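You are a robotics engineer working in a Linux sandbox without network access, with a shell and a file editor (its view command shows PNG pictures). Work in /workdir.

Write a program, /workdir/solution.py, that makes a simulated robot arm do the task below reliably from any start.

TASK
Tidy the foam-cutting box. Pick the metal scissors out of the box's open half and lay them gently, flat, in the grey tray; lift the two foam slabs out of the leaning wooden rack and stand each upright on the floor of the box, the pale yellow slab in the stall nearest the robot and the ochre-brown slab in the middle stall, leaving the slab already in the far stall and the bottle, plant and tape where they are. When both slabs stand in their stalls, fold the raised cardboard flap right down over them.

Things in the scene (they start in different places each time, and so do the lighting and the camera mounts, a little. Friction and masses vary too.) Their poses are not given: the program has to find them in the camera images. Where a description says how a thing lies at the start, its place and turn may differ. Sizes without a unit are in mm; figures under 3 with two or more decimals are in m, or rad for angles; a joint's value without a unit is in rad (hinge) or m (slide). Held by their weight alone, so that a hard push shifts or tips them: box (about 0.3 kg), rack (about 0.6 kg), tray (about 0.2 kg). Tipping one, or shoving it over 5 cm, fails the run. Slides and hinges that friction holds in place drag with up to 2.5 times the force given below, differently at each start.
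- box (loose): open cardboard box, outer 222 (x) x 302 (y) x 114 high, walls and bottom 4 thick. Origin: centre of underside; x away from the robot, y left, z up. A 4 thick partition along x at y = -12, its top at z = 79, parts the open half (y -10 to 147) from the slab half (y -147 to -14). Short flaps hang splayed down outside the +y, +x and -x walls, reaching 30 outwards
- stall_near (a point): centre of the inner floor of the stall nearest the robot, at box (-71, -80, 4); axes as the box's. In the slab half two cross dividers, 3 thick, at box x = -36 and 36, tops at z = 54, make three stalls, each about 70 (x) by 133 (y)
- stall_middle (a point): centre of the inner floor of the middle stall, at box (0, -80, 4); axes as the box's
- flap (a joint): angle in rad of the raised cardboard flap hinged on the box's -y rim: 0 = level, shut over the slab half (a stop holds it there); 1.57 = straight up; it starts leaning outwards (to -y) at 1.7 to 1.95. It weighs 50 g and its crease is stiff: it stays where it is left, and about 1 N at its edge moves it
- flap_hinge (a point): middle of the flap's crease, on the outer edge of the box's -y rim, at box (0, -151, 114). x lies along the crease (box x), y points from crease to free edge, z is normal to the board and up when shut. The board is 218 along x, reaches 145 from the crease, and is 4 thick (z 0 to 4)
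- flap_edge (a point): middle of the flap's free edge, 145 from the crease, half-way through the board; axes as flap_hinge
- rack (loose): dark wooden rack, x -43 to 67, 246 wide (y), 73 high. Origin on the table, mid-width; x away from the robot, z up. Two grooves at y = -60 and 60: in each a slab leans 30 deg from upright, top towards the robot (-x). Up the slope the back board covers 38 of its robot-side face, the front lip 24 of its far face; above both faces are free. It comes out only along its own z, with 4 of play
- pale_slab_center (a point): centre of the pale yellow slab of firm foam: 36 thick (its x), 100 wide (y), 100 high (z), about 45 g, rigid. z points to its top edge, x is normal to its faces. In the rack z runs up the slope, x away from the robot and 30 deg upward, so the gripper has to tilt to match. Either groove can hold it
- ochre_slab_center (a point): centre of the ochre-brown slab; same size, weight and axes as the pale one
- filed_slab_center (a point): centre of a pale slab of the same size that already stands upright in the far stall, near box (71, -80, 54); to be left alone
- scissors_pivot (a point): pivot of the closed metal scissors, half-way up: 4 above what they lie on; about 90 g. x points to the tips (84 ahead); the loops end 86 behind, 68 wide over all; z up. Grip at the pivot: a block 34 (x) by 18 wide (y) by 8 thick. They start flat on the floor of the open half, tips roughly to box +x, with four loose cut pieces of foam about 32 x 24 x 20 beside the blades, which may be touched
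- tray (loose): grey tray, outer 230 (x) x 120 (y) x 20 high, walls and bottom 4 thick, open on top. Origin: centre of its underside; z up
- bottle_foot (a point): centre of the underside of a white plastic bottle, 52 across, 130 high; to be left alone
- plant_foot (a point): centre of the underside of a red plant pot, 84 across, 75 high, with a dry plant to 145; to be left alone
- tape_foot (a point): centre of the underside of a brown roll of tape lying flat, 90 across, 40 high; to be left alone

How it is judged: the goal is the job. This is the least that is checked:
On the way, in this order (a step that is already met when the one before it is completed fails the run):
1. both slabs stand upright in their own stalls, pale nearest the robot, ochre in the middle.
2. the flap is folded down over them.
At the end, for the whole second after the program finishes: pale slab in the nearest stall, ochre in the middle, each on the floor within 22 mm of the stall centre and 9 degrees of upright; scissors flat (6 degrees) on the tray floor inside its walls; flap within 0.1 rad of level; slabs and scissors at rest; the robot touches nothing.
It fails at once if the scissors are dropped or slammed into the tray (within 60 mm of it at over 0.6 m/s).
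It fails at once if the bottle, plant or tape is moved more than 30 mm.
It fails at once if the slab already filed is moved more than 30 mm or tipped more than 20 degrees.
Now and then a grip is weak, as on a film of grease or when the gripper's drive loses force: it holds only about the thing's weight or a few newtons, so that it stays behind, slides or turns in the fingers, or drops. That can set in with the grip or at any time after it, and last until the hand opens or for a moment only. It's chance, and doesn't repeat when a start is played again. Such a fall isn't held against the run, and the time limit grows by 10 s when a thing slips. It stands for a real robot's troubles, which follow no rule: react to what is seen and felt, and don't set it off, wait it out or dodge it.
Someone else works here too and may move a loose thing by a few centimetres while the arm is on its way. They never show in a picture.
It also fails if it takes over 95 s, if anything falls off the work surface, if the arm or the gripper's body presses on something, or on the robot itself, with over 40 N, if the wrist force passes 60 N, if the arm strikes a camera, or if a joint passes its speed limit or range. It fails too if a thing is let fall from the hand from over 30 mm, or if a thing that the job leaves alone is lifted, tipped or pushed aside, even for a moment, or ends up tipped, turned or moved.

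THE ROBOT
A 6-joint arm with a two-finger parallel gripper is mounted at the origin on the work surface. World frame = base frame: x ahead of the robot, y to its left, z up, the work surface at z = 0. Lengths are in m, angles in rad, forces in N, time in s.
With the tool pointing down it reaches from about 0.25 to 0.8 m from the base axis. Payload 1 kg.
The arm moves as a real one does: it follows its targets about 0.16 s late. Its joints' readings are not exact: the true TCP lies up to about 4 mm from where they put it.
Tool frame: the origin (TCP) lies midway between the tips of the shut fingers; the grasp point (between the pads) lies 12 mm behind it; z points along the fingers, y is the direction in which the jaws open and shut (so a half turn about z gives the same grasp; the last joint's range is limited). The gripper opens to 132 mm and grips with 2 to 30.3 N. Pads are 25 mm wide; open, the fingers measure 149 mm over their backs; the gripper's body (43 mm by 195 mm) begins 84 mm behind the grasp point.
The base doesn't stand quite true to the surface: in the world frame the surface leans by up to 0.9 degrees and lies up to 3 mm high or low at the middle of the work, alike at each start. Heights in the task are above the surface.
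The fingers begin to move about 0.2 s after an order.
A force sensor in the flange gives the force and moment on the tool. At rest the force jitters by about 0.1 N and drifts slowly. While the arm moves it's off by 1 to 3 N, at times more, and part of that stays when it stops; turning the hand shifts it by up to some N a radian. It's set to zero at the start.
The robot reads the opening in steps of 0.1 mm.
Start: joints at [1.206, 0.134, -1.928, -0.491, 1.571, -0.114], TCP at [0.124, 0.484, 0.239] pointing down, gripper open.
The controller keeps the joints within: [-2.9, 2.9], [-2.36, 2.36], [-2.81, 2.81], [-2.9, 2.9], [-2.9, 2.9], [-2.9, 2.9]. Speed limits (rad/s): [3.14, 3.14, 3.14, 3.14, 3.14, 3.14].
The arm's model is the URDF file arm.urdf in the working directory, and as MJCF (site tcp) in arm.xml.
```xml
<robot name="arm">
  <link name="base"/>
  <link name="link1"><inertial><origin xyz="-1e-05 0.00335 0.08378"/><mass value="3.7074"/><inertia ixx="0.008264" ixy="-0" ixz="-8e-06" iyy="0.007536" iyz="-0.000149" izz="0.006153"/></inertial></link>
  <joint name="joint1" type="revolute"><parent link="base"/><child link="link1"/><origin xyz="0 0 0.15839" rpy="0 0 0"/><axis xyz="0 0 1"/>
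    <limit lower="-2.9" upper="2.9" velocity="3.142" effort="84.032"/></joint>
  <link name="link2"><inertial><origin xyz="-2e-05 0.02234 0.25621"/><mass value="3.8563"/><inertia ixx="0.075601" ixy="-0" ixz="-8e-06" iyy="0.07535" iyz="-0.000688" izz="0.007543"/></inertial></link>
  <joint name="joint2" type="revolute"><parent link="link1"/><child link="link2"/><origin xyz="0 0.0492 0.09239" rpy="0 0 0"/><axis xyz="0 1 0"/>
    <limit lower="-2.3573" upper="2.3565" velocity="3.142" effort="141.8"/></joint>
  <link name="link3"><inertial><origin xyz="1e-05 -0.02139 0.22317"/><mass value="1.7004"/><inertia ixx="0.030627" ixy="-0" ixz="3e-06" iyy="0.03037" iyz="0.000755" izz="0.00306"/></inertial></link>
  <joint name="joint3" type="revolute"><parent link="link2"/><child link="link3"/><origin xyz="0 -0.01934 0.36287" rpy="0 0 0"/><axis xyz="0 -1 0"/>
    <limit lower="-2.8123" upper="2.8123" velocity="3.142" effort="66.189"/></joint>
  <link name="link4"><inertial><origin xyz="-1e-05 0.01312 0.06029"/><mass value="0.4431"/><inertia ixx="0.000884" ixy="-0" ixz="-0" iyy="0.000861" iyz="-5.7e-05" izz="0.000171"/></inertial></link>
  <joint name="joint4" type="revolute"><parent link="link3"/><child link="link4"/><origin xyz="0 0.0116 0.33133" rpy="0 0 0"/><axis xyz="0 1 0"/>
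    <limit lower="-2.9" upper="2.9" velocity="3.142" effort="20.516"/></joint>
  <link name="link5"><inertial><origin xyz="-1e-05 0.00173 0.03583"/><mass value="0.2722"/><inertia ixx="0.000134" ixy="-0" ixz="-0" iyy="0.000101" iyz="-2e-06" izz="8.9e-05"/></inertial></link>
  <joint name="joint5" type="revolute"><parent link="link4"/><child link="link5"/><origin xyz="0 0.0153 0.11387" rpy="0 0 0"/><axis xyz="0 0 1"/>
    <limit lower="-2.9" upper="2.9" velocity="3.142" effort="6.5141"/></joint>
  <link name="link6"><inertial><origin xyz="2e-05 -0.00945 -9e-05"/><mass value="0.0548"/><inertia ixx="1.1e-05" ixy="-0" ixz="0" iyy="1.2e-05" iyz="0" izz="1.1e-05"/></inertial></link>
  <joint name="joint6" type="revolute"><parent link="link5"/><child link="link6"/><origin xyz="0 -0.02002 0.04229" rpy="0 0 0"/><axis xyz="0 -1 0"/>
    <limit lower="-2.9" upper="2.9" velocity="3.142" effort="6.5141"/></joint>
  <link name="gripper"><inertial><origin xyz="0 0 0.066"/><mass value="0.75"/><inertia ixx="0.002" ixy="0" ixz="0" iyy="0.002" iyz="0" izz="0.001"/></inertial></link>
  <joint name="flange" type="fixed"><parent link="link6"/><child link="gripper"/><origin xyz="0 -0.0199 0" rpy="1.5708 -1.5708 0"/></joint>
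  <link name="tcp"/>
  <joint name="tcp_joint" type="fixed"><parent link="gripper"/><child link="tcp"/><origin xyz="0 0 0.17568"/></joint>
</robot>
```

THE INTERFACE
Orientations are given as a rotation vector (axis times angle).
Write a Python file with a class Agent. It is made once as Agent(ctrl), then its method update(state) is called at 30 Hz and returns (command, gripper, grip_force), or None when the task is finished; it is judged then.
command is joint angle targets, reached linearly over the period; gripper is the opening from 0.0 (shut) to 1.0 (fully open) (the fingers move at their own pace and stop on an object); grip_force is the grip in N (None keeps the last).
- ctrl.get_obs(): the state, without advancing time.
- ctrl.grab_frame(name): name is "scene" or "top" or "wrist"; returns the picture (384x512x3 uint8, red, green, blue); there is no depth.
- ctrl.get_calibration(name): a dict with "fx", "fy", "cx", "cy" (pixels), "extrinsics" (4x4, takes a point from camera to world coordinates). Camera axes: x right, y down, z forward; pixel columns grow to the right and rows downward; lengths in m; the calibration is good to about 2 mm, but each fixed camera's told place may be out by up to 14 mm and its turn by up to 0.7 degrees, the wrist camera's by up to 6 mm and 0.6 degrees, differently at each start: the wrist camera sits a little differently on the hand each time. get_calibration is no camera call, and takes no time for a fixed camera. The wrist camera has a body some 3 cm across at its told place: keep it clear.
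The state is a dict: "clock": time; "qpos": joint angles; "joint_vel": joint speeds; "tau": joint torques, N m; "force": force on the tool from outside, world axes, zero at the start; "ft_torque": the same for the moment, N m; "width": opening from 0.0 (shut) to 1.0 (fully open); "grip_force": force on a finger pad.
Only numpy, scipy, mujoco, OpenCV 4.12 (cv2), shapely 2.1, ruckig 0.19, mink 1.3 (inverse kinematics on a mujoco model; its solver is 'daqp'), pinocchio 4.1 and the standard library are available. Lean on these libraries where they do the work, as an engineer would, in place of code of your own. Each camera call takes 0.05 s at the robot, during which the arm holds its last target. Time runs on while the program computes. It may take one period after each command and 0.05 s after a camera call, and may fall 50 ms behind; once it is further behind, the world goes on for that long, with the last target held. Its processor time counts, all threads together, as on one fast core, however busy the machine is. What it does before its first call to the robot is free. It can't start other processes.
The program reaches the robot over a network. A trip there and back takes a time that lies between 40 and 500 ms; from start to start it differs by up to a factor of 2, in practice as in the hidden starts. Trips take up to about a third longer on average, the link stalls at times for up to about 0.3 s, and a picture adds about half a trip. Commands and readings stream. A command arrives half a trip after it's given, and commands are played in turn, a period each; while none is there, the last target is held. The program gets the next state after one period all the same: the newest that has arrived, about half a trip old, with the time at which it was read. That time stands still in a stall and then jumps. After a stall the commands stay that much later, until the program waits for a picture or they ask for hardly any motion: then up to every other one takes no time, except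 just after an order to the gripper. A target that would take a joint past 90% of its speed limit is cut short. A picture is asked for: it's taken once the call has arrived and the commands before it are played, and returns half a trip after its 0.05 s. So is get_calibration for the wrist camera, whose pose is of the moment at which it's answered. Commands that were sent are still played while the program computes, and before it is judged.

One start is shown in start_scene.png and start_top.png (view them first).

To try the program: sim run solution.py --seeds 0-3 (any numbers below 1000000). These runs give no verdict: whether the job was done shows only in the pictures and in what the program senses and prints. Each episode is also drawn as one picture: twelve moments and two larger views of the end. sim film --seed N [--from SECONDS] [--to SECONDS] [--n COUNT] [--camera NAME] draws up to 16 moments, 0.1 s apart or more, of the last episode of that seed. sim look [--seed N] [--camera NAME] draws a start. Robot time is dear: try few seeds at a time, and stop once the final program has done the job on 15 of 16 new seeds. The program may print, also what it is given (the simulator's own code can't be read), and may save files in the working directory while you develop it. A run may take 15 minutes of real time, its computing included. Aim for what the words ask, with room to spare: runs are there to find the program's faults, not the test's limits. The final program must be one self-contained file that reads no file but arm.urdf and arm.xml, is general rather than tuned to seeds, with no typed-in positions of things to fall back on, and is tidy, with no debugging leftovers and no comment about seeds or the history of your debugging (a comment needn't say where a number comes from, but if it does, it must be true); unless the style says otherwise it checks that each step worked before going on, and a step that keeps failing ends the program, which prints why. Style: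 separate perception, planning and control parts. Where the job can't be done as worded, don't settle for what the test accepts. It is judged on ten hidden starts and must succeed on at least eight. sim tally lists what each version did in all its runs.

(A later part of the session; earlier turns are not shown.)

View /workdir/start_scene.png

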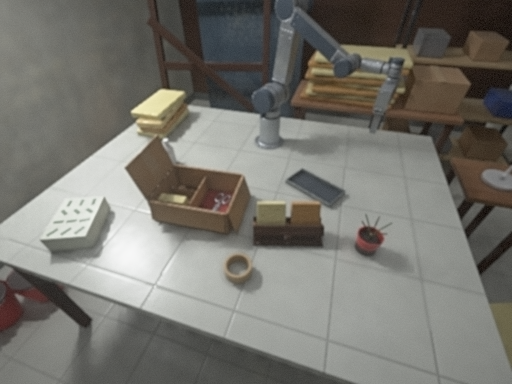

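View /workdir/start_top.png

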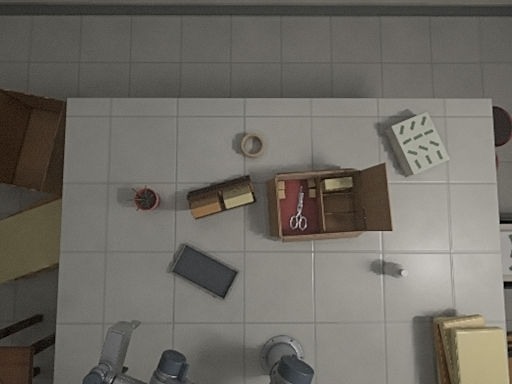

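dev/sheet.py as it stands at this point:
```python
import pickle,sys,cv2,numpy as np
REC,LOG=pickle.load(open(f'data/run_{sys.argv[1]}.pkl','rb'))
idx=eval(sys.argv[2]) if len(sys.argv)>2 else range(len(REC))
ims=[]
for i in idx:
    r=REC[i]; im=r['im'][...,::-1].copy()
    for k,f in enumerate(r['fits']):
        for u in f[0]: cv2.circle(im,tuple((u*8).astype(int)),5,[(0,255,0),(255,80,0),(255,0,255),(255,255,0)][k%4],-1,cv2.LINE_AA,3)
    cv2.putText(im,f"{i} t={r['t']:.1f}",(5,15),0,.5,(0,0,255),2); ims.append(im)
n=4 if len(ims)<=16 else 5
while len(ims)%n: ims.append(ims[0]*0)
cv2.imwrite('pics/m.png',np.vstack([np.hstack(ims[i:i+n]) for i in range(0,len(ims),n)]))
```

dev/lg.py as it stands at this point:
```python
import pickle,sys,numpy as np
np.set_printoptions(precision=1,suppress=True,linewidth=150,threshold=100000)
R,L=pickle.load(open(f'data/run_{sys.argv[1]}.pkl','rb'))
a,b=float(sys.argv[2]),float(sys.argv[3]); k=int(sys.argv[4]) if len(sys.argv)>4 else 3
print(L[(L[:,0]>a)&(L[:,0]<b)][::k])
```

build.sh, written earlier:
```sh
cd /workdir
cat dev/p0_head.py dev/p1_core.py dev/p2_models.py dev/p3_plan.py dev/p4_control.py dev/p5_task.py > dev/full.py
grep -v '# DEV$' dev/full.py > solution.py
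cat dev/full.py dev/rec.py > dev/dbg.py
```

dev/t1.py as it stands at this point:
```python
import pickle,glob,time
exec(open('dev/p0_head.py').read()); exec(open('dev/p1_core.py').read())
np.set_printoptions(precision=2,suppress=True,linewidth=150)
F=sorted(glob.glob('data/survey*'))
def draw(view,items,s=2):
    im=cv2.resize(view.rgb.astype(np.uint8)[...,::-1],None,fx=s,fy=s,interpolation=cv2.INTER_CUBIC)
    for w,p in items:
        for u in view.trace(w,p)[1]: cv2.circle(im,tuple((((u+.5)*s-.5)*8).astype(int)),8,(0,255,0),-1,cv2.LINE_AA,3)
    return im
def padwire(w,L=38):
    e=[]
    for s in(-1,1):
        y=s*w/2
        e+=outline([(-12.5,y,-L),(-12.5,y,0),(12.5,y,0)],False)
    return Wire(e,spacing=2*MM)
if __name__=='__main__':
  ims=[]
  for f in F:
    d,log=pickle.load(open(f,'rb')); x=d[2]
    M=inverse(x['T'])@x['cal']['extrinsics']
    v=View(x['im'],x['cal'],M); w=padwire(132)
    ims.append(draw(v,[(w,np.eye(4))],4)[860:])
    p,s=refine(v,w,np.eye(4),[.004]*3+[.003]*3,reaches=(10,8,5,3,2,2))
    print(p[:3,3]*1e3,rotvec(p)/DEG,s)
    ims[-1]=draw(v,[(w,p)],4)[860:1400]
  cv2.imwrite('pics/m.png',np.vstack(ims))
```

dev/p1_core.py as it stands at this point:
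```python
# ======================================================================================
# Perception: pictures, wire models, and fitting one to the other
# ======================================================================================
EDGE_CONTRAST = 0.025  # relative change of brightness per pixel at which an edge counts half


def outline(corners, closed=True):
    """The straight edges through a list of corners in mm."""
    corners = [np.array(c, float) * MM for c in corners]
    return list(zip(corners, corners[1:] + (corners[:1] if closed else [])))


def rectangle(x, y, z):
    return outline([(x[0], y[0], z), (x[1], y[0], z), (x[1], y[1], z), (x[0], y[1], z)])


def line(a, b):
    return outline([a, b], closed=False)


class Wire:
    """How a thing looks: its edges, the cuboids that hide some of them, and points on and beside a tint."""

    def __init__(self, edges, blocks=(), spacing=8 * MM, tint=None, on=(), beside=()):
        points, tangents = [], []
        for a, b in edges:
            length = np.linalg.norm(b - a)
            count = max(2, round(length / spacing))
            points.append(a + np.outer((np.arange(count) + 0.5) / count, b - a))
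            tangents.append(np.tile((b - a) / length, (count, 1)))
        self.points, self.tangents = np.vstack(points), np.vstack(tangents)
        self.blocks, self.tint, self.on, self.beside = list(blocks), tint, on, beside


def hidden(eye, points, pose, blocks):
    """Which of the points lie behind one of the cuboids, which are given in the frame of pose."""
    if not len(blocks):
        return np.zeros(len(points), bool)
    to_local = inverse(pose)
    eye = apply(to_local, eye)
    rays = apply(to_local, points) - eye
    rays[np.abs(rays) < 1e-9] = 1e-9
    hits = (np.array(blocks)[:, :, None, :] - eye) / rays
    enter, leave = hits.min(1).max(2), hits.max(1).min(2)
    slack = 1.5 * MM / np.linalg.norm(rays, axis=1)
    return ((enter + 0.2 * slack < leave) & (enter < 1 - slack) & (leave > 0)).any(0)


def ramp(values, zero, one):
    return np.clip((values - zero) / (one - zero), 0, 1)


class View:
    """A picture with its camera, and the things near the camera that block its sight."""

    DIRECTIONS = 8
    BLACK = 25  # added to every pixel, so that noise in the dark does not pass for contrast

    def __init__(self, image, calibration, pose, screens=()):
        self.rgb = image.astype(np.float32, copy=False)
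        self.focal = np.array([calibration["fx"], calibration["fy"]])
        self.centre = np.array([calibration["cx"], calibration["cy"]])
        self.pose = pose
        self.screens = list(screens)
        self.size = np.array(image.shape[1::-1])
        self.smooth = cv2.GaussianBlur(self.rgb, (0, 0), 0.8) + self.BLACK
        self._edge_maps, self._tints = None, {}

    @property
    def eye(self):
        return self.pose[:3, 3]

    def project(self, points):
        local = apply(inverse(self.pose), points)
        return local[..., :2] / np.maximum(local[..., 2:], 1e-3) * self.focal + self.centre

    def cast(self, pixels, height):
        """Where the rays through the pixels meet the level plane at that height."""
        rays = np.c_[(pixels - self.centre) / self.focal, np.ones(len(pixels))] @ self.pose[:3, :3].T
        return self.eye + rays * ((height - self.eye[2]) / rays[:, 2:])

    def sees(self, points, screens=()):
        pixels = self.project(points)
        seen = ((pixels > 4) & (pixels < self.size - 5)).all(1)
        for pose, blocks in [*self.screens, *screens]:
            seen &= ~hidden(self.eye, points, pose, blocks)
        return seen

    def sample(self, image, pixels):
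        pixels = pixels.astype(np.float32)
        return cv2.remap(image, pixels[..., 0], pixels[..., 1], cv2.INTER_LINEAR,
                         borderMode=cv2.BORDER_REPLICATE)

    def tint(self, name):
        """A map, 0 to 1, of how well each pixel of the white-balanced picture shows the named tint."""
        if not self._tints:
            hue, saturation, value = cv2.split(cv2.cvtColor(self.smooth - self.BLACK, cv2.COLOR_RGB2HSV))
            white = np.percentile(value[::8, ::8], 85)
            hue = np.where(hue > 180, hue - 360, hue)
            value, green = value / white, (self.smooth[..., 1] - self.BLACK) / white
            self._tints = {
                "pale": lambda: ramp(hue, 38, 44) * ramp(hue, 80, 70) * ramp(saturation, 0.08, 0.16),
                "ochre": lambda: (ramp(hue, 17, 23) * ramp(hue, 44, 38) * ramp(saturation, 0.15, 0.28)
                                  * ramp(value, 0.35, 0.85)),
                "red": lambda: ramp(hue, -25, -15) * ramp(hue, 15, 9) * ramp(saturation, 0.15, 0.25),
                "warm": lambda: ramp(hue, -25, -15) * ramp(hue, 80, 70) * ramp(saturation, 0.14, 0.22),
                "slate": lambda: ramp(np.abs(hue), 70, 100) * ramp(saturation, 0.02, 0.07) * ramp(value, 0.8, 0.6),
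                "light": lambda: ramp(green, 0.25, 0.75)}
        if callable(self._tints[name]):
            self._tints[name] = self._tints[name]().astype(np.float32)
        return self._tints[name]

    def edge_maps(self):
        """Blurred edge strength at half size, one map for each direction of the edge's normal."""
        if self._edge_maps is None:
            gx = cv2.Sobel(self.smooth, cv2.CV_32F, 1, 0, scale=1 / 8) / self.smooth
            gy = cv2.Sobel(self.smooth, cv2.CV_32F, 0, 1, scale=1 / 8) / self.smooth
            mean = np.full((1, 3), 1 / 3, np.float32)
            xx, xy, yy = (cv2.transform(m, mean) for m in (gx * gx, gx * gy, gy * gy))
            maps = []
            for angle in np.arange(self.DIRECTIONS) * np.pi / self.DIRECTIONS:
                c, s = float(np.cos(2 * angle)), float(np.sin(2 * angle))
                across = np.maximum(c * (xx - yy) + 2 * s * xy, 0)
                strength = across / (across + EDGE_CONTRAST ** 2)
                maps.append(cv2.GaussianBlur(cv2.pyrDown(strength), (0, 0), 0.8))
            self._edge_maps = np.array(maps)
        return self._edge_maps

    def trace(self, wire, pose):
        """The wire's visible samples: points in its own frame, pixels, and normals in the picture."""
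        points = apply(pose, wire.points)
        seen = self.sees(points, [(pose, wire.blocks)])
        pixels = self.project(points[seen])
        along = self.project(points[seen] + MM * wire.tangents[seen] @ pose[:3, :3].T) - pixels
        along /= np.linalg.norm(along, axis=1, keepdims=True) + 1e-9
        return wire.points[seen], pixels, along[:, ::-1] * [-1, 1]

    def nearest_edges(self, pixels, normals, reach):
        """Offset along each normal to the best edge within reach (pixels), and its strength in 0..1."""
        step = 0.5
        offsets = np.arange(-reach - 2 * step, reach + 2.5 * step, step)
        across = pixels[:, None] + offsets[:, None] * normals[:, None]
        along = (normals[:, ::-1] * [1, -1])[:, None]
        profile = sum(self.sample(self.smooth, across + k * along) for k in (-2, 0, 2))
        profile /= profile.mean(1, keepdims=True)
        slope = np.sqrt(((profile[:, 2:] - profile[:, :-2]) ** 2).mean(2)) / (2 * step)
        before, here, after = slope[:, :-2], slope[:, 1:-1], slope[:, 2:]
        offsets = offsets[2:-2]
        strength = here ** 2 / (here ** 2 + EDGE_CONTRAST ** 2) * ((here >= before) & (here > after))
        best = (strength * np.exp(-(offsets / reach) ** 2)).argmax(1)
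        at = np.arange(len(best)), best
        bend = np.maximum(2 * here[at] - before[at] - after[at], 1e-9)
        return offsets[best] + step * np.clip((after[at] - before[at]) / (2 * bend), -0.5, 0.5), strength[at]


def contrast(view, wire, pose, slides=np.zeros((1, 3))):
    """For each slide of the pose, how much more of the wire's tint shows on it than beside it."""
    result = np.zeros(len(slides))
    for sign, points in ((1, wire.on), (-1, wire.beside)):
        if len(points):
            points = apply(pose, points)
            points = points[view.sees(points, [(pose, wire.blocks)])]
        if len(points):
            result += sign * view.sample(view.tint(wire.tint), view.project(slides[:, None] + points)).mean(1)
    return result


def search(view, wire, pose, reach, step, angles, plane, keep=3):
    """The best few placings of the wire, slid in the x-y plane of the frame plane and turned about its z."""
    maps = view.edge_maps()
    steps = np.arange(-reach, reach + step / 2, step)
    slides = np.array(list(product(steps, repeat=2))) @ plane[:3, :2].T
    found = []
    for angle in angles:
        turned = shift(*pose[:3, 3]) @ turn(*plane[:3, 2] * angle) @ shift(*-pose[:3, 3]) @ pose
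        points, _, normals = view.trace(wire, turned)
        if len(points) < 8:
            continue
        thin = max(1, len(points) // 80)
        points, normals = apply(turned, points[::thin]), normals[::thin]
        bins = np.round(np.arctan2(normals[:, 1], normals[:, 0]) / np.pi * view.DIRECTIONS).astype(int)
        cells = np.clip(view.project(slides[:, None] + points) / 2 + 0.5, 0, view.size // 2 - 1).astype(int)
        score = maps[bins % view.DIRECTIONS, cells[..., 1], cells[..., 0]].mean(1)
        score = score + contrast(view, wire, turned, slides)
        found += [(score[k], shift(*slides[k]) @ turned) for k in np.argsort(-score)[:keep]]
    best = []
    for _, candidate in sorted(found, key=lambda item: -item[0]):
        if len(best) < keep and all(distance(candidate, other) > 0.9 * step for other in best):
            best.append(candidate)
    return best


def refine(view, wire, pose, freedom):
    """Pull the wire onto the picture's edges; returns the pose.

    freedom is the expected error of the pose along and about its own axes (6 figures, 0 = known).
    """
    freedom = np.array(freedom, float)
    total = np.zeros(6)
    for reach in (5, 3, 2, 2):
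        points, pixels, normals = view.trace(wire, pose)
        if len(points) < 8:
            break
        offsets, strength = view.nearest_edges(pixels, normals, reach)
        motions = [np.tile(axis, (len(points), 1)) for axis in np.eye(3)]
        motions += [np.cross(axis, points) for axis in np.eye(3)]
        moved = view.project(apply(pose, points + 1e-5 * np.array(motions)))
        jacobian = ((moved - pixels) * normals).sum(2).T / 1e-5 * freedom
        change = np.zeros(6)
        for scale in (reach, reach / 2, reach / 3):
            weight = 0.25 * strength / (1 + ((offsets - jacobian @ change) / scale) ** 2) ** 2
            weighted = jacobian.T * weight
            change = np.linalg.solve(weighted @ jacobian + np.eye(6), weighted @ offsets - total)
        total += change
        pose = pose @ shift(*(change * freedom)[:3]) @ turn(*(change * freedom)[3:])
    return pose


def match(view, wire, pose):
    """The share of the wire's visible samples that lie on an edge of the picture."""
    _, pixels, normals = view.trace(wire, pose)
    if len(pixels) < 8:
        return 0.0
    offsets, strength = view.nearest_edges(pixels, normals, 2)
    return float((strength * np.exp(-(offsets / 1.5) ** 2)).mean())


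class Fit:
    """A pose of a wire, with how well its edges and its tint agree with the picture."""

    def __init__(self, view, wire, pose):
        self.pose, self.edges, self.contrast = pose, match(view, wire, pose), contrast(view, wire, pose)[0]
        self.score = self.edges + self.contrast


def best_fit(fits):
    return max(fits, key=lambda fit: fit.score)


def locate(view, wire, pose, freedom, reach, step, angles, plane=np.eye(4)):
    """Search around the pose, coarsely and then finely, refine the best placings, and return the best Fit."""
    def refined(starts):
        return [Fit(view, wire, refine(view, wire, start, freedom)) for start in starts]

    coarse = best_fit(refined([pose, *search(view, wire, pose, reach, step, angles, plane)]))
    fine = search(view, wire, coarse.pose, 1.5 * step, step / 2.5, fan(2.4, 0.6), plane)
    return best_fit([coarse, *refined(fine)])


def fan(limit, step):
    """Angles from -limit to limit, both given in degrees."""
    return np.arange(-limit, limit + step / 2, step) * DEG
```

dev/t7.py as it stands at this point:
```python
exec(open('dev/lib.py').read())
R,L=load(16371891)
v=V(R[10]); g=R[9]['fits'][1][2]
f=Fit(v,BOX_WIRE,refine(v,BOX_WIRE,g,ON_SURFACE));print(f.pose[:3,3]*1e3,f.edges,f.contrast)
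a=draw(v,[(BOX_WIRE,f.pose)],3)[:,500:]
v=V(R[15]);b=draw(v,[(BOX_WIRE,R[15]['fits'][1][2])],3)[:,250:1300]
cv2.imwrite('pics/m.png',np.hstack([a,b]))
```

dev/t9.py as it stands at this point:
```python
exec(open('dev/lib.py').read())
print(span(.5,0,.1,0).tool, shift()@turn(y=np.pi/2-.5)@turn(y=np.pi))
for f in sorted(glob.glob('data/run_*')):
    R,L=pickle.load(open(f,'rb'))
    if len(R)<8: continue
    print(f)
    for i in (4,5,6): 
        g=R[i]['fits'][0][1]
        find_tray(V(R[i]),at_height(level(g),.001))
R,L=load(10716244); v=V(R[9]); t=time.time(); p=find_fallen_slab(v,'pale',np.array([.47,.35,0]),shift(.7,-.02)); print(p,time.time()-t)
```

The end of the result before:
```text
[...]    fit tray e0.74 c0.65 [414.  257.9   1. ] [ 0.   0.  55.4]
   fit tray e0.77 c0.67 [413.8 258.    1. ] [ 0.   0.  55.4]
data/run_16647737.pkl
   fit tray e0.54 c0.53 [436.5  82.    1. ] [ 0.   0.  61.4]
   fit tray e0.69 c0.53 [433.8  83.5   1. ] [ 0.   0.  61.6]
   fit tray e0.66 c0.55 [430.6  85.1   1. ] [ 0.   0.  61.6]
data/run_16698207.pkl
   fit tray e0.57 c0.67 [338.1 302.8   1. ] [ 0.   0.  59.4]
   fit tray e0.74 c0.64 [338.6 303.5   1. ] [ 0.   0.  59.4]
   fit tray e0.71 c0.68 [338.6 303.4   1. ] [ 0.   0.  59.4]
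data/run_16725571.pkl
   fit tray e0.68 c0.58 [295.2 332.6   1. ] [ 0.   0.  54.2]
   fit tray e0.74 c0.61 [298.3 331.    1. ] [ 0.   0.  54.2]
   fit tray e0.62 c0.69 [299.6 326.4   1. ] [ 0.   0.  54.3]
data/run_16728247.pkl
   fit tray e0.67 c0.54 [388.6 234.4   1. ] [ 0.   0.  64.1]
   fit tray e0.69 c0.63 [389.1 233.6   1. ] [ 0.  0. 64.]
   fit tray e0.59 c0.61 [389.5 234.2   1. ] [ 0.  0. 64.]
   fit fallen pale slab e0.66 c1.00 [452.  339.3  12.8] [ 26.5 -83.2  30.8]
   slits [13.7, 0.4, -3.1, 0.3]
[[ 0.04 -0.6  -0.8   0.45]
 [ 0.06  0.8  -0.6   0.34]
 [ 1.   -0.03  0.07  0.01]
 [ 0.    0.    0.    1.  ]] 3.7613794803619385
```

```bash
cd /workdir; python - <<'E'
exec(open('dev/sub.py').read())
sub('dev/p1_core.py',[
('    def cast(','''    def project_slid(self, points, slides):
        """Columns and rows of the points after each of the slides, as two arrays of slides by points."""
        local = apply(inverse(self.pose), points).astype(np.float32)
        slides = (slides @ self.pose[:3, :3]).astype(np.float32)
        x, y, z = (slides[:, k, None] + local[:, k] for k in range(3))
        return [w / z * float(self.focal[k]) + float(self.centre[k]) for k, w in enumerate((x, y))]

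    def cast('''),
('''            result += sign * view.sample(view.tint(wire.tint), view.project(slides[:, None] + points)).mean(1)
''','''            result += sign * cv2.remap(view.tint(wire.tint), *view.project_slid(points, slides), cv2.INTER_LINEAR,
                                       borderMode=cv2.BORDER_REPLICATE).mean(1)
'''),
(('        cells = np.clip','        found +='),'''        columns, rows = (np.clip(w / 2 + 0.5, 0, size // 2 - 1).astype(np.int32)
                         for w, size in zip(view.project_slid(points, slides), view.size.tolist()))
        score = maps[bins % view.DIRECTIONS, rows, columns].mean(1) + contrast(view, wire, turned, slides)
'''),
])
E
bash dev/build.sh; python dev/t9.py | tail -7; echo '{"grips":[1],"delay":[0.5,2.8]}' > dev/inject.json; sim run dev/drop.py --seeds 14-17 > data/log3.txt;  cut -c1-260 data/log3.txt | grep -v -E "heldscores|fit (box|tray|slab in|.* in the rack)|held"
```

```text
   fit tray e0.59 c0.61 [389.5 234.2   1. ] [ 0.  0. 64.]
   fit fallen pale slab e0.66 c1.00 [452.  339.3  12.8] [ 26.5 -83.2  30.8]
   slits [13.7, 0.4, -3.1, 0.3]
[[ 0.04 -0.6  -0.8   0.45]
 [ 0.06  0.8  -0.6   0.34]
 [ 1.   -0.03  0.07  0.01]
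 [ 0.    0.    0.    1.  ]] 1.1133003234863281
seed 14: stopped at 31.83 s: the force at the wrist passed 60 N (31.83 s, 4.18 s of it while the program computed)
  peaks (forces smoothed over 0.04 s; joint_speed as a share of its limit): {'wrist_N': 61.42, 'joint_speed': 0.43}
  printed:
    id 99141382
       fit scissors e0.62 c0.52 [ 487.8 -161.5    9.8] [ 0.   0.3 10.8]
       lean 9 0 0
       fit scissors e0.52 c0.40 [ 485.5 -163.2   10.8] [ 0.2  0.5 11.4]
       lean 9 0 0
       in box [ 2.2 68.1  8. ] 5.8 expect 10.4
       touch 9.7 6.7 lowest 1.4 11.3 27.9
       surface 0.0023484671263336275
       width 17.7 30.7
    INJECT 1 2.51 11.8
     12.6 s  scissors: it slipped out of the hand
       fit scissors e0.46 c0.26 [321.9 240.6  10.3] [ 0.   0.  63.1]
       lean 0 0 0
       fit scissors e0.31 c0.28 [324.8 241.5  10.3] [ 0.   0.  64.3]
     17.7 s  scissors: cannot make out the scissors
       fit scissors e0.57 c0.19 [342.8 210.   10.3] [ 0.   0.  41.4]
       lean 0 0 0
       fit scissors e0.43 c0.17 [336.6 204.2  10.3] [ 0.   0.  41.2]
       lean 0 0 0
       fit scissors e0.39 c0.21 [340.4 203.6  10.3] [ 0.   0.  42.3]
     23.8 s  scissors: cannot make out the scissors
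       fit scissors e0.60 c0.19 [342.8 208.9  10.3] [ 0.   0.  40.1]
       lean 0 0 0
       fit scissors e0.42 c0.24 [345.2 207.8  10.3] [ 0.   0.  42.6]
       lean 0 0 0
       in box [-101.   451.1    5.6] 37.0 expect 6.3
       touch 1.9 -1.0 lowest -2.7 19.8 28.1
seed 15: ran (70.8 s, 4.92 s of it while the program computed)
  peaks (forces smoothed over 0.04 s; joint_speed as a share of its limit): {'wrist_N': 17.34, 'joint_speed': 0.71}
  printed:
    id 98979440
       fit scissors e0.61 c0.48 [ 552.1 -107.2   10.5] [-0.1  0.6  0.1]
       lean 9 0 0
       fit scissors e0.55 c0.31 [ 550.8 -108.3   10.6] [0.  0.8 0.6]
       lean 9 0 0
       in box [ 1.5 66.3  8. ] 8.1 expect 10.1
       touch 8.8 6.4 lowest 1.1 7.3 27.9
       surface 0.001731115652948971
       width 17.8 20.1
      9.5 s  scissors: it slipped out of the hand
    INJECT 1 1.68 10.7
       fit scissors e0.71 c0.56 [ 550.7 -100.8    9.7] [0. 0. 1.]
       lean 9 0 0
       fit scissors e0.55 c0.33 [ 548.9 -103.1    9.8] [ 0.  -0.2  1.7]
       lean 9 0 0
       in box [-1.7 70.4  8. ] 9.4 expect 9.3
       touch 8.7 6.4 lowest 0.3 8.8 27.9
       width 17.6 29.9
       touch 12.4 9.4 lowest 0.7 2.6 17.6
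       fit scissors e0.60 c0.53 [309.2 319.1   9.7] [ 0.   0.  58.8]
     27.8 s  scissors: done
       width 36.0 16.0
       touch 67.3 64.6 lowest 53.9 7.3 36.0
       filed pale 0.95 0.99 [7.8 0.1 1.1]
     42.9 s  pale: done
       width 36.2 15.9
       touch 64.8 59.9 lowest 53.4 3.6 36.2
       filed pale 0.89 0.82 [ 3.5 -5.8 -1.5]
       filed ochre 0.94 0.97 [ 1.5 -3.8 -1.4]
     59.2 s  ochre: done
       touch 120.2 117.2 lowest 110.7 6.1 0.5
       flap 0.0 0.65 0.0
     69.4 s  flap: done
    The job is done.
seed 16: ran (70.18 s, 4.98 s of it while the program computed)
  peaks (forces smoothed over 0.04 s; joint_speed as a share of its limit): {'wrist_N': 17.7, 'joint_speed': 0.7}; upsets: ['tray was moved 20 mm at 1.7 s']
  printed:
    id 99325786
       fit scissors e0.60 c0.53 [534.9 -37.2   9.6] [ -0.3   0.7 -11.6]
       lean 9 0 0
       fit scissors e0.60 c0.35 [534.1 -36.4  10.3] [ -0.    0.5 -11.6]
       lean 9 0 0
       in box [-9.7 70.6  7.9] -8.8 expect 9.9
       touch 8.5 4.7 lowest 0.9 9.8 27.9
       surface 0.0015447216676984631
       width 17.7 31.1
    INJECT 1 0.62 9.4
     10.2 s  scissors: it slipped out of the hand
       fit scissors e0.71 c0.59 [529.3 -40.8   9.5] [  0.    0.  -14.8]
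       lean 9 0 0
       fit scissors e0.62 c0.35 [528.1 -38.1   9.5] [  0.   -0.  -14.8]
       lean 9 0 0
       in box [-17.9  66.3   8. ] -11.6 expect 9.1
       touch 8.7 6.5 lowest 0.1 6.4 27.9
       width 17.6 29.8
       touch 12.3 9.2 lowest 0.5 3.7 17.6
       fit scissors e0.60 c0.42 [305.3 307.4   9.5] [ 0.   0.  59.7]
     27.5 s  scissors: done
       width 36.0 15.9
       touch 69.0 64.9 lowest 53.2 4.7 36.0
       filed pale 0.96 1.0 [ 5.   0.1 -0.9]
     42.8 s  pale: done
       width 36.0 16.0
       touch 68.4 65.5 lowest 53.0 4.6 36.0
       filed pale 0.84 0.98 [ 4.5 -0.3 -1.5]
       filed ochre 0.85 0.82 [ 1.7 -1.6 -0.4]
     58.5 s  ochre: done
       touch 119.8 116.7 lowest 110.6 5.7 0.5
       flap 0.0 0.68 0.0
     68.7 s  flap: done
    The job is done.
seed 17: ran (74.34 s, 5.27 s of it while the program computed)
  peaks (forces smoothed over 0.04 s; joint_speed as a share of its limit): {'wrist_N': 18.66, 'joint_speed': 0.58}
  printed:
    id 98844462
       fit scissors e0.66 c0.56 [ 526.5 -163.4   10.1] [-0.5  0.5  6.7]
       lean 9 0 0
       fit scissors e0.58 c0.42 [ 527.5 -161.9   11.6] [-0.4  0.3  8.1]
       lean 9 0 0
       in box [-3.2 70.1  7.9] 10.6 expect 11.2
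       touch 9.2 5.7 lowest 2.2 8.0 27.9
       surface 0.002473961202024229
       width 17.7 31.0
    INJECT 1 0.65 10.2
     10.9 s  scissors: it slipped out of the hand
       fit scissors e0.73 c0.52 [ 527.5 -164.5   10.5] [0.  0.  4.7]
       lean 9 0 0
       fit scissors e0.60 c0.44 [ 524.9 -163.3   10.4] [-0.   0.1  5.5]
       lean 8 0 0
       in box [-4.5 64.8  8.3] 8.0 expect 9.6
       touch 9.0 6.3 lowest 0.6 7.8 27.9
       width 17.7 30.7
       touch 11.0 8.3 lowest 1.5 3.9 17.7
       fit scissors e0.64 c0.57 [363.5 227.8  10.5] [ 0.   0.  47.5]
     29.5 s  scissors: done
       width 36.0 16.0
       touch 70.4 67.4 lowest 53.8 5.9 36.0
       filed pale 0.88 1.0 [ 5.  -3.3 -0.1]
     45.0 s  pale: done
       width 36.0 15.9
       touch 66.7 63.7 lowest 53.6 5.2 36.0
       filed pale 0.9 0.77 [ 5.1 -3.7 -1.3]
       filed ochre 0.84 0.78 [ 2.4 -1.6  1.2]
     62.4 s  ochre: done
       touch 120.6 116.6 lowest 111.6 6.7 0.5
       flap -0.015 0.51 0.0
     72.9 s  flap: done
    The job is done.
seed 14 drawn, picture: /workdir/pics/film_25_14.png
seed 15 drawn, picture: /workdir/pics/film_25_15.png
seed 16 drawn, picture: /workdir/pics/film_25_16.png
seed 17 drawn, picture: /workdir/pics/film_25_17.png
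4 run
```

```bash
cd /workdir; python dev/sheet.py 99141382 'range(4,12)'; python dev/lg.py 98979440 8.0 10 2;  python dev/lg.py 99141382 27 32 4
```

View /workdir/pics/m.png

View /workdir/pics/film_25_14.png

```text
[[   8.    27.9    0.     0.9   -2.6    0.3  550.6 -108.3   13.3]
 [   8.1   27.9    0.     0.9   -2.7    0.6  550.5 -108.3   12.5]
 [   8.1   27.9    0.     1.3   -2.5    0.9  550.5 -108.3   11.8]
 [   8.2   27.9    0.     1.5   -2.9    1.2  550.4 -108.2   11. ]
 [   8.3   27.9    0.     1.1   -2.9    1.1  550.3 -108.2   10.2]
 [   8.3   27.9    0.     1.1   -2.8    0.5  550.3 -108.2    9.4]
 [   8.4   27.9    3.2   -2.2   -1.9    6.9  550.4 -108.3    8.9]
 [   8.5   27.9    4.8   -2.9   -1.5   10.4  550.7 -108.3    8.8]
 [   8.5   27.9    6.6   -4.4   -1.2   13.9  551.1 -108.4    8.6]
 [   8.6   27.9    6.6   -4.2   -1.    13.8  551.1 -108.5    8.6]
 [   8.7   27.9    6.6   -4.3   -1.2   13.9  551.1 -108.5    8.7]
 [   8.7   27.9    6.6   -4.1   -1.    13.7  551.1 -108.5    8.6]
 [   8.7   27.9    6.6   -4.1   -1.    13.7  551.1 -108.5    8.6]
 [   8.9   17.6   29.5    2.7   -3.5    4.2  550.8 -108.6    8.4]
 [   8.9   17.6   29.5    2.9   -3.6    5.1  550.7 -108.5    8.3]
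 [   9.    17.8   20.1    2.4   -3.     6.6  550.5 -108.4    8.2]
 [   9.1   17.8   18.9    2.3   -3.     6.5  550.5 -108.4    8.2]
 [   9.1   17.8   18.8    2.3   -2.9    6.6  550.5 -108.4    8.2]
 [   9.2   17.8   18.8    2.3   -2.8    6.6  550.5 -108.4    8.2]
 [   9.2   17.8   18.8    2.3   -2.8    6.6  550.5 -108.4    8.2]
 [   9.2   17.8   18.8    2.3   -2.8    6.6  550.5 -108.4    8.2]
 [   9.2   17.8   18.8    2.3   -2.8    6.6  550.5 -108.4    8.2]
 [   9.5   15.3   21.7   -2.4   -8.    15.4  550.1 -108.5   11. ]
 [   9.6    2.7    0.1    1.2   -3.1   -0.6  550.4 -108.6   13.1]
 [   9.6    0.8    0.     0.5   -3.2   -1.5  549.8 -108.4   15.1]
 [   9.7    0.5    0.     0.1   -3.    -2.   549.9 -108.5   20.2]
 [   9.7    0.5    0.     1.2   -3.1   -0.1  550.5 -108.7   29.9]
 [   9.8    0.5    0.     1.9   -3.2    0.8  551.1 -108.9   39.6]
 [   9.9    0.5    0.     1.6   -2.8    0.3  551.3 -108.9   45.3]
 [   9.9    0.5    0.     1.4   -2.6    0.9  551.4 -109.    48.5]]
[[ 27.  132.    0.   -0.1   0.7  -0.1 328.1 199.1 280. ]
 [ 27.2 128.1   0.   -0.3   0.5   0.8 328.6 199.3 278.7]
 [ 27.3  99.9   0.    0.5  -0.1   1.4 333.6 201.4 262.7]
 [ 27.4  67.8   0.    0.1   1.2  -0.1 339.1 203.7 230.2]
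 [ 27.6  51.1   0.   -0.3   0.6  -0.8 341.4 205.2 206.5]
 [ 27.7  50.1   0.   -0.3   0.6  -0.  343.4 206.7 201.7]
 [ 27.8  50.    0.   -1.8   0.3   1.4 345.3 208.7 194.9]
 [ 28.   50.    0.   -0.1   1.9   0.1 345.9 209.3 167.2]
 [ 28.1  50.    0.   -0.4  -0.2  -0.4 345.1 208.9 128.2]
 [ 28.2  50.    0.   -0.3   1.6  -1.3 343.4 208.2  98.4]
 [ 28.4  50.    0.   -0.9   0.9   0.2 342.5 207.8  83.4]
 [ 28.5  50.    0.   -0.2   0.8  -0.2 343.9 208.7  83.1]
 [ 28.6  50.    0.   -0.2   0.4  -0.1 343.7 209.   82.8]
 [ 28.8  50.    0.    0.2   0.2  -0.3 343.1 209.   81.8]
 [ 29.2  50.    0.    0.1   0.   -0.  342.9 208.9  81.4]
 [ 29.3  50.    0.    0.3  -0.1   0.  343.  209.   81.1]
 [ 29.4  33.2   0.   -0.4   0.1   0.3 343.9 209.4  76.1]
 [ 29.6  28.3   0.    0.5   0.4   0.1 343.7 209.3  62.3]
 [ 29.7  28.1   0.   -0.1   1.4   0.3 343.7 209.3  45.2]
 [ 29.8  27.9   0.   -0.1   0.1  -0.  343.5 209.2  30.1]
 [ 30.   27.9   0.   -0.8   0.7  -0.5 341.9 208.5  16.6]
 [ 30.1  27.9   0.   -0.7   0.7  -0.4 341.7 208.4  12.6]
 [ 30.2  27.9   0.   -0.6   0.6  -0.6 343.1 208.2  13.1]
 [ 30.4  27.9   0.   -0.9   0.7  -0.1 344.6 208.1  13.6]
 [ 30.5  27.9   0.   -0.4   0.6  -0.1 345.  207.9  13.6]
 [ 30.6  27.9   0.   -0.3   0.3  -0.  345.1 207.9  12.9]
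 [ 30.8  27.9   0.    0.4   0.5  -0.3 345.1 207.8  11.4]
 [ 30.9  27.9   0.1  -0.1   0.6   0.6 345.1 207.8   9.9]
 [ 31.   27.9   0.   -0.3   0.3   0.6 345.2 207.8   8.5]
 [ 31.2  27.9   0.   -0.5   0.1   0.3 345.2 207.8   7. ]
 [ 31.3  27.9   0.   -0.2   0.5  -0.4 345.2 207.8   5.5]]
Traceback (most recent call last):
  File "/workdir/dev/sheet.py", line 6, in <module>
    r=REC[i]; im=r['im'][...,::-1].copy()
      ~~~^^^
IndexError: list index out of range
```

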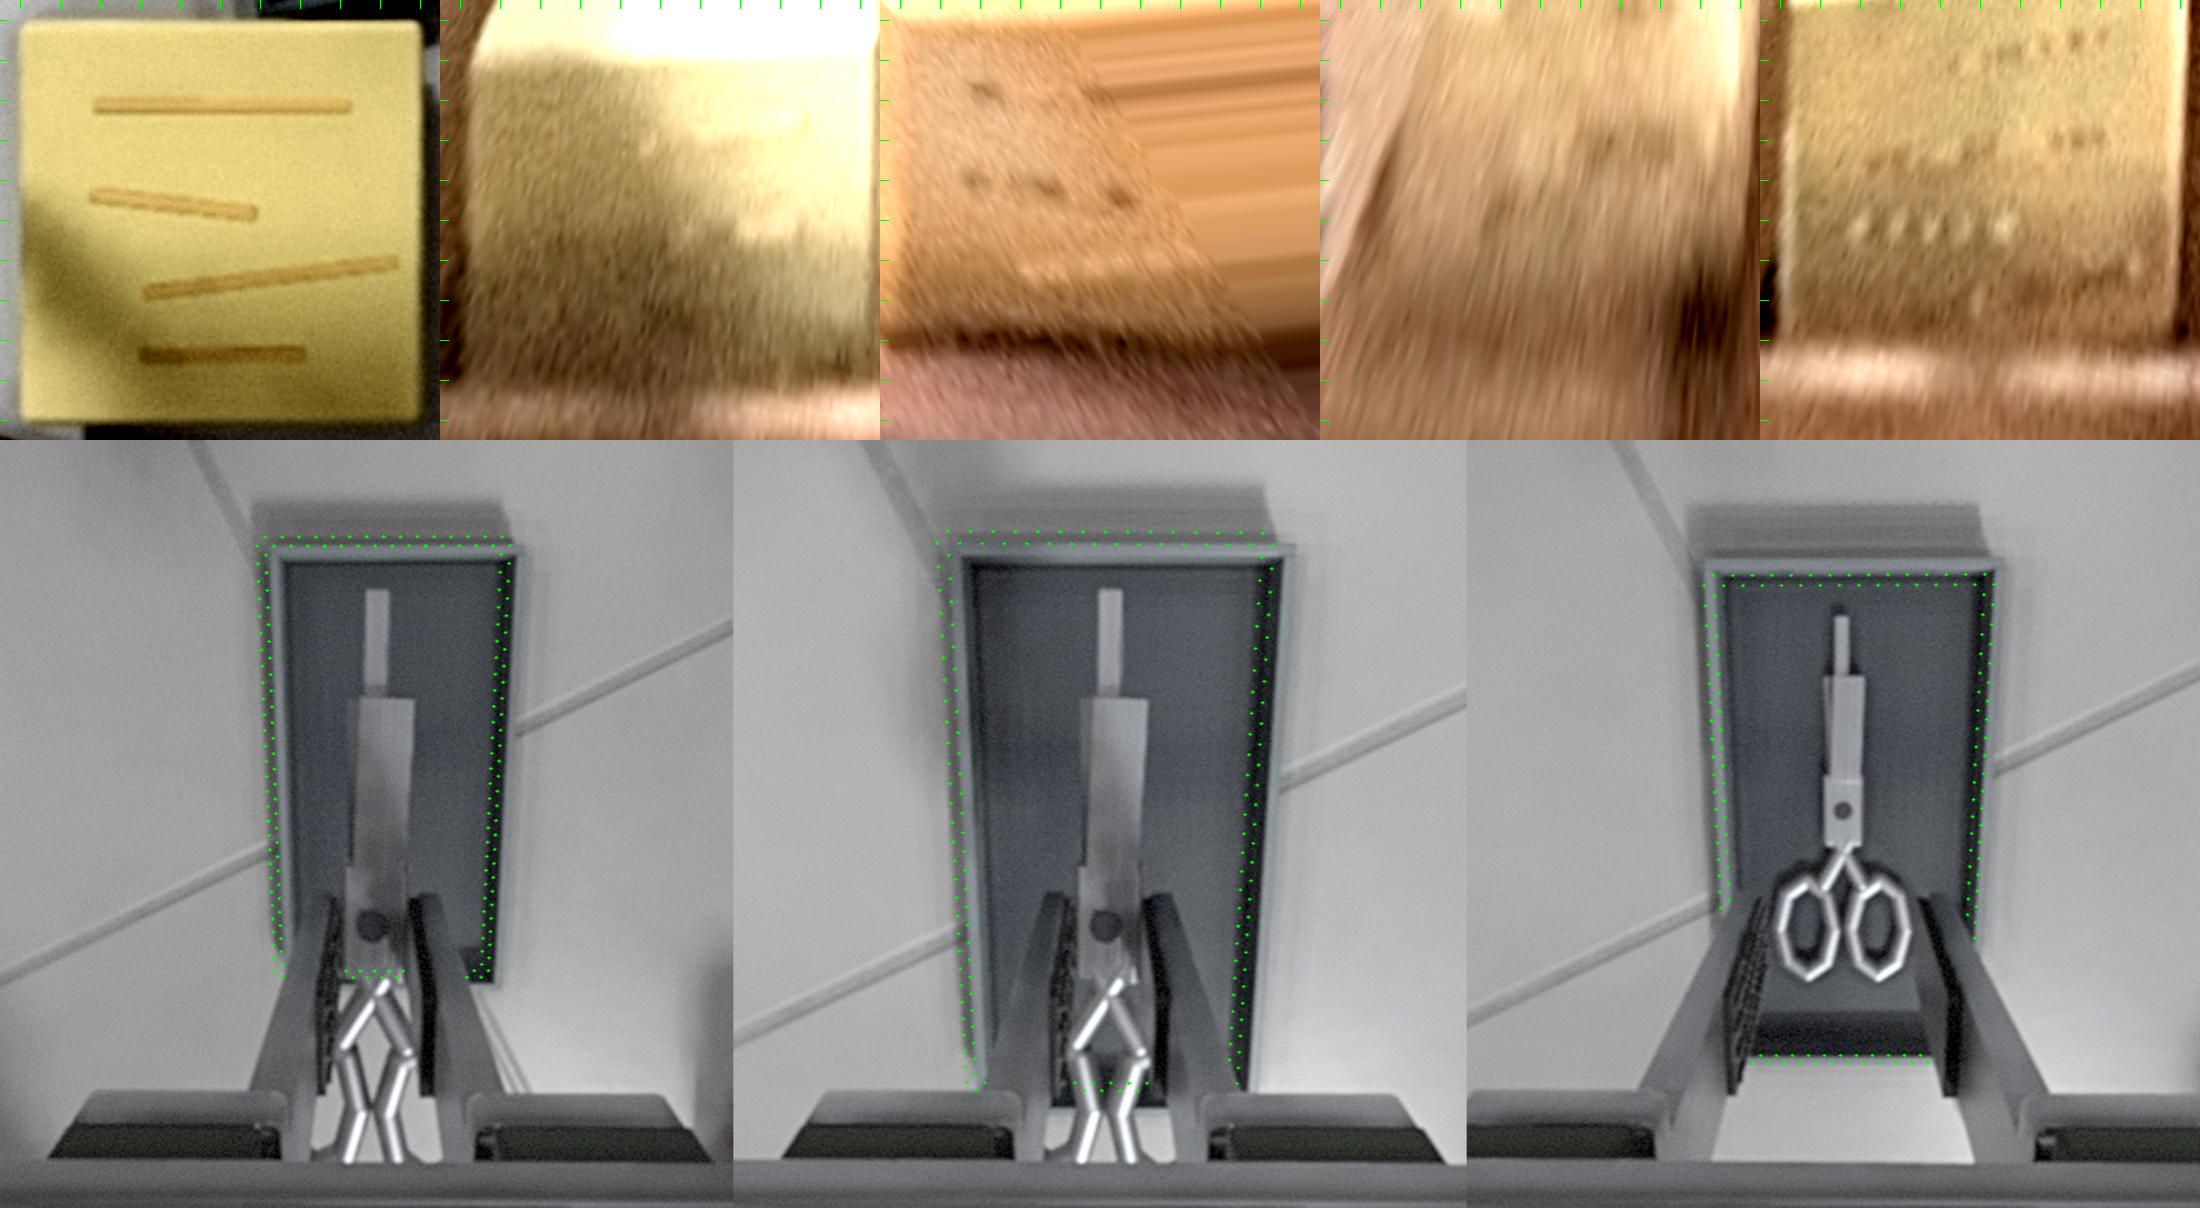

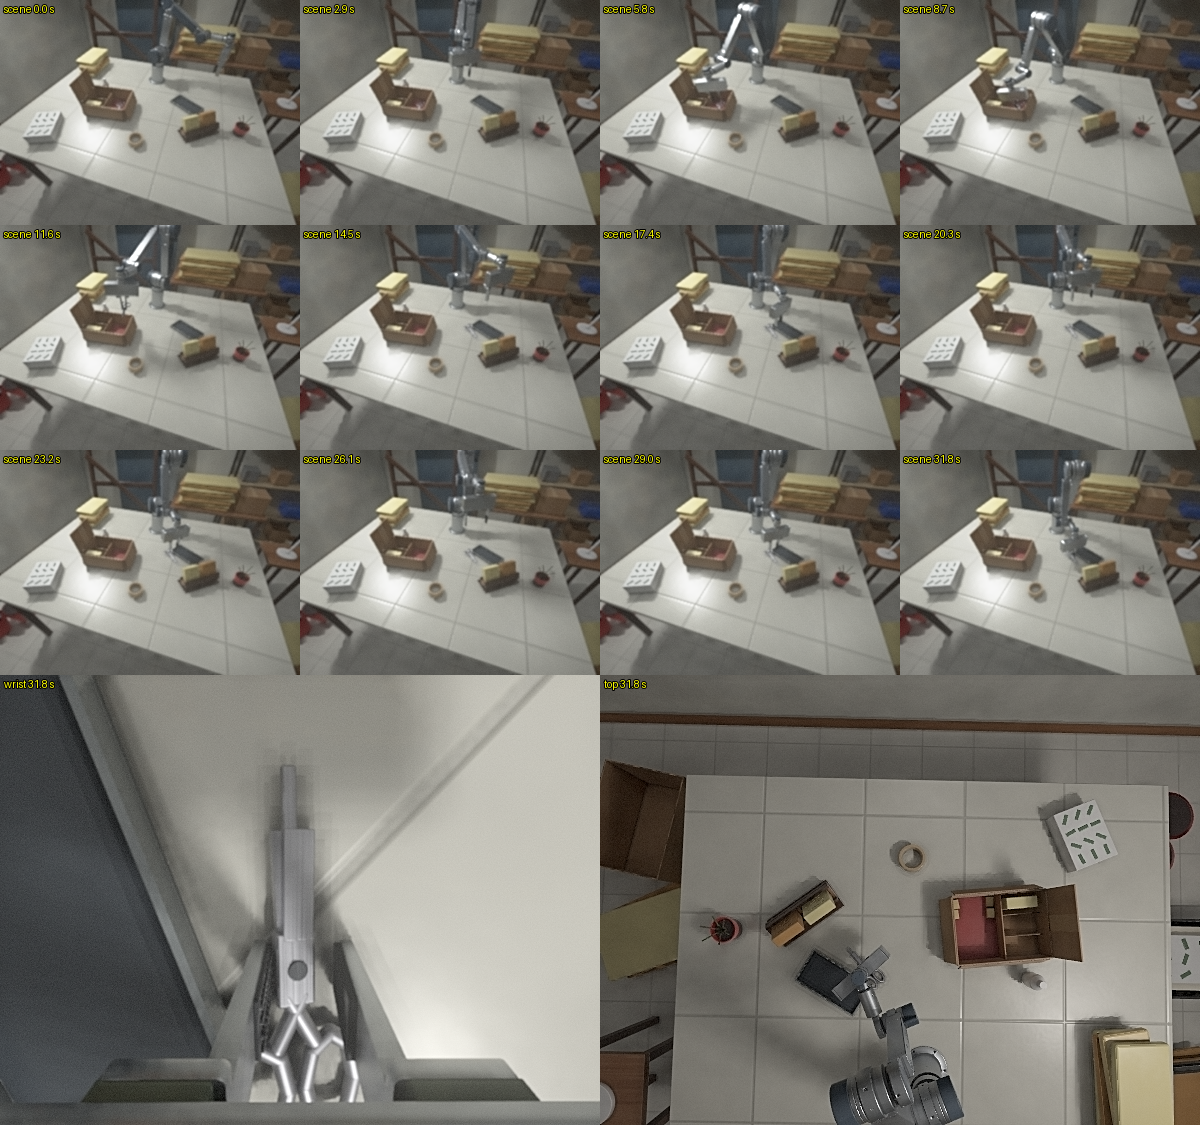

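```bash
cd /workdir; cat > dev/t11.py <<'E'
exec(open('dev/lib.py').read())
gx,gy=np.meshgrid(np.arange(-95,95,.2),np.arange(45,-45,-.2))
def rect(v,p): return v.sample(v.rgb,v.project(apply(p,np.dstack([gx,gy,gx*0+2])*MM)))
A=[];B=[]
for f in sorted(glob.glob('data/run_*')):
    R,L=pickle.load(open(f,'rb'))
    A.append(rect(V(R[2]),R[2]['fits'][1][2]))
    if len(R)>12 and len(R[6]['fits'])==2 and R[6]['fits'][1][2][1,3]>0.05: B.append(rect(V(R[6]),R[6]['fits'][1][2]))
o=[]
for a in (np.mean(A,0),np.mean(B,0)):
    a=np.clip(a*1.4,0,255).astype(np.uint8)[...,::-1].copy()
    for p in SCISSORS_WIRE.points: cv2.circle(a,(int((p[0]*1e3+95)*5),int((45-p[1]*1e3)*5)),2,(0,255,0),-1)
    o.append(a)
R,L=load(99141382);print(len(R))
t=np.hstack([draw(V(R[i]),[(SCISSORS_WIRE,R[i]['fits'][0][2])],2)[50:700,270:745] for i in (4,6,7,10)])
cv2.imwrite('pics/m.png',np.vstack([np.hstack(o),t]))
E
python dev/t11.py
```

View /workdir/pics/m.png

```text
11
```

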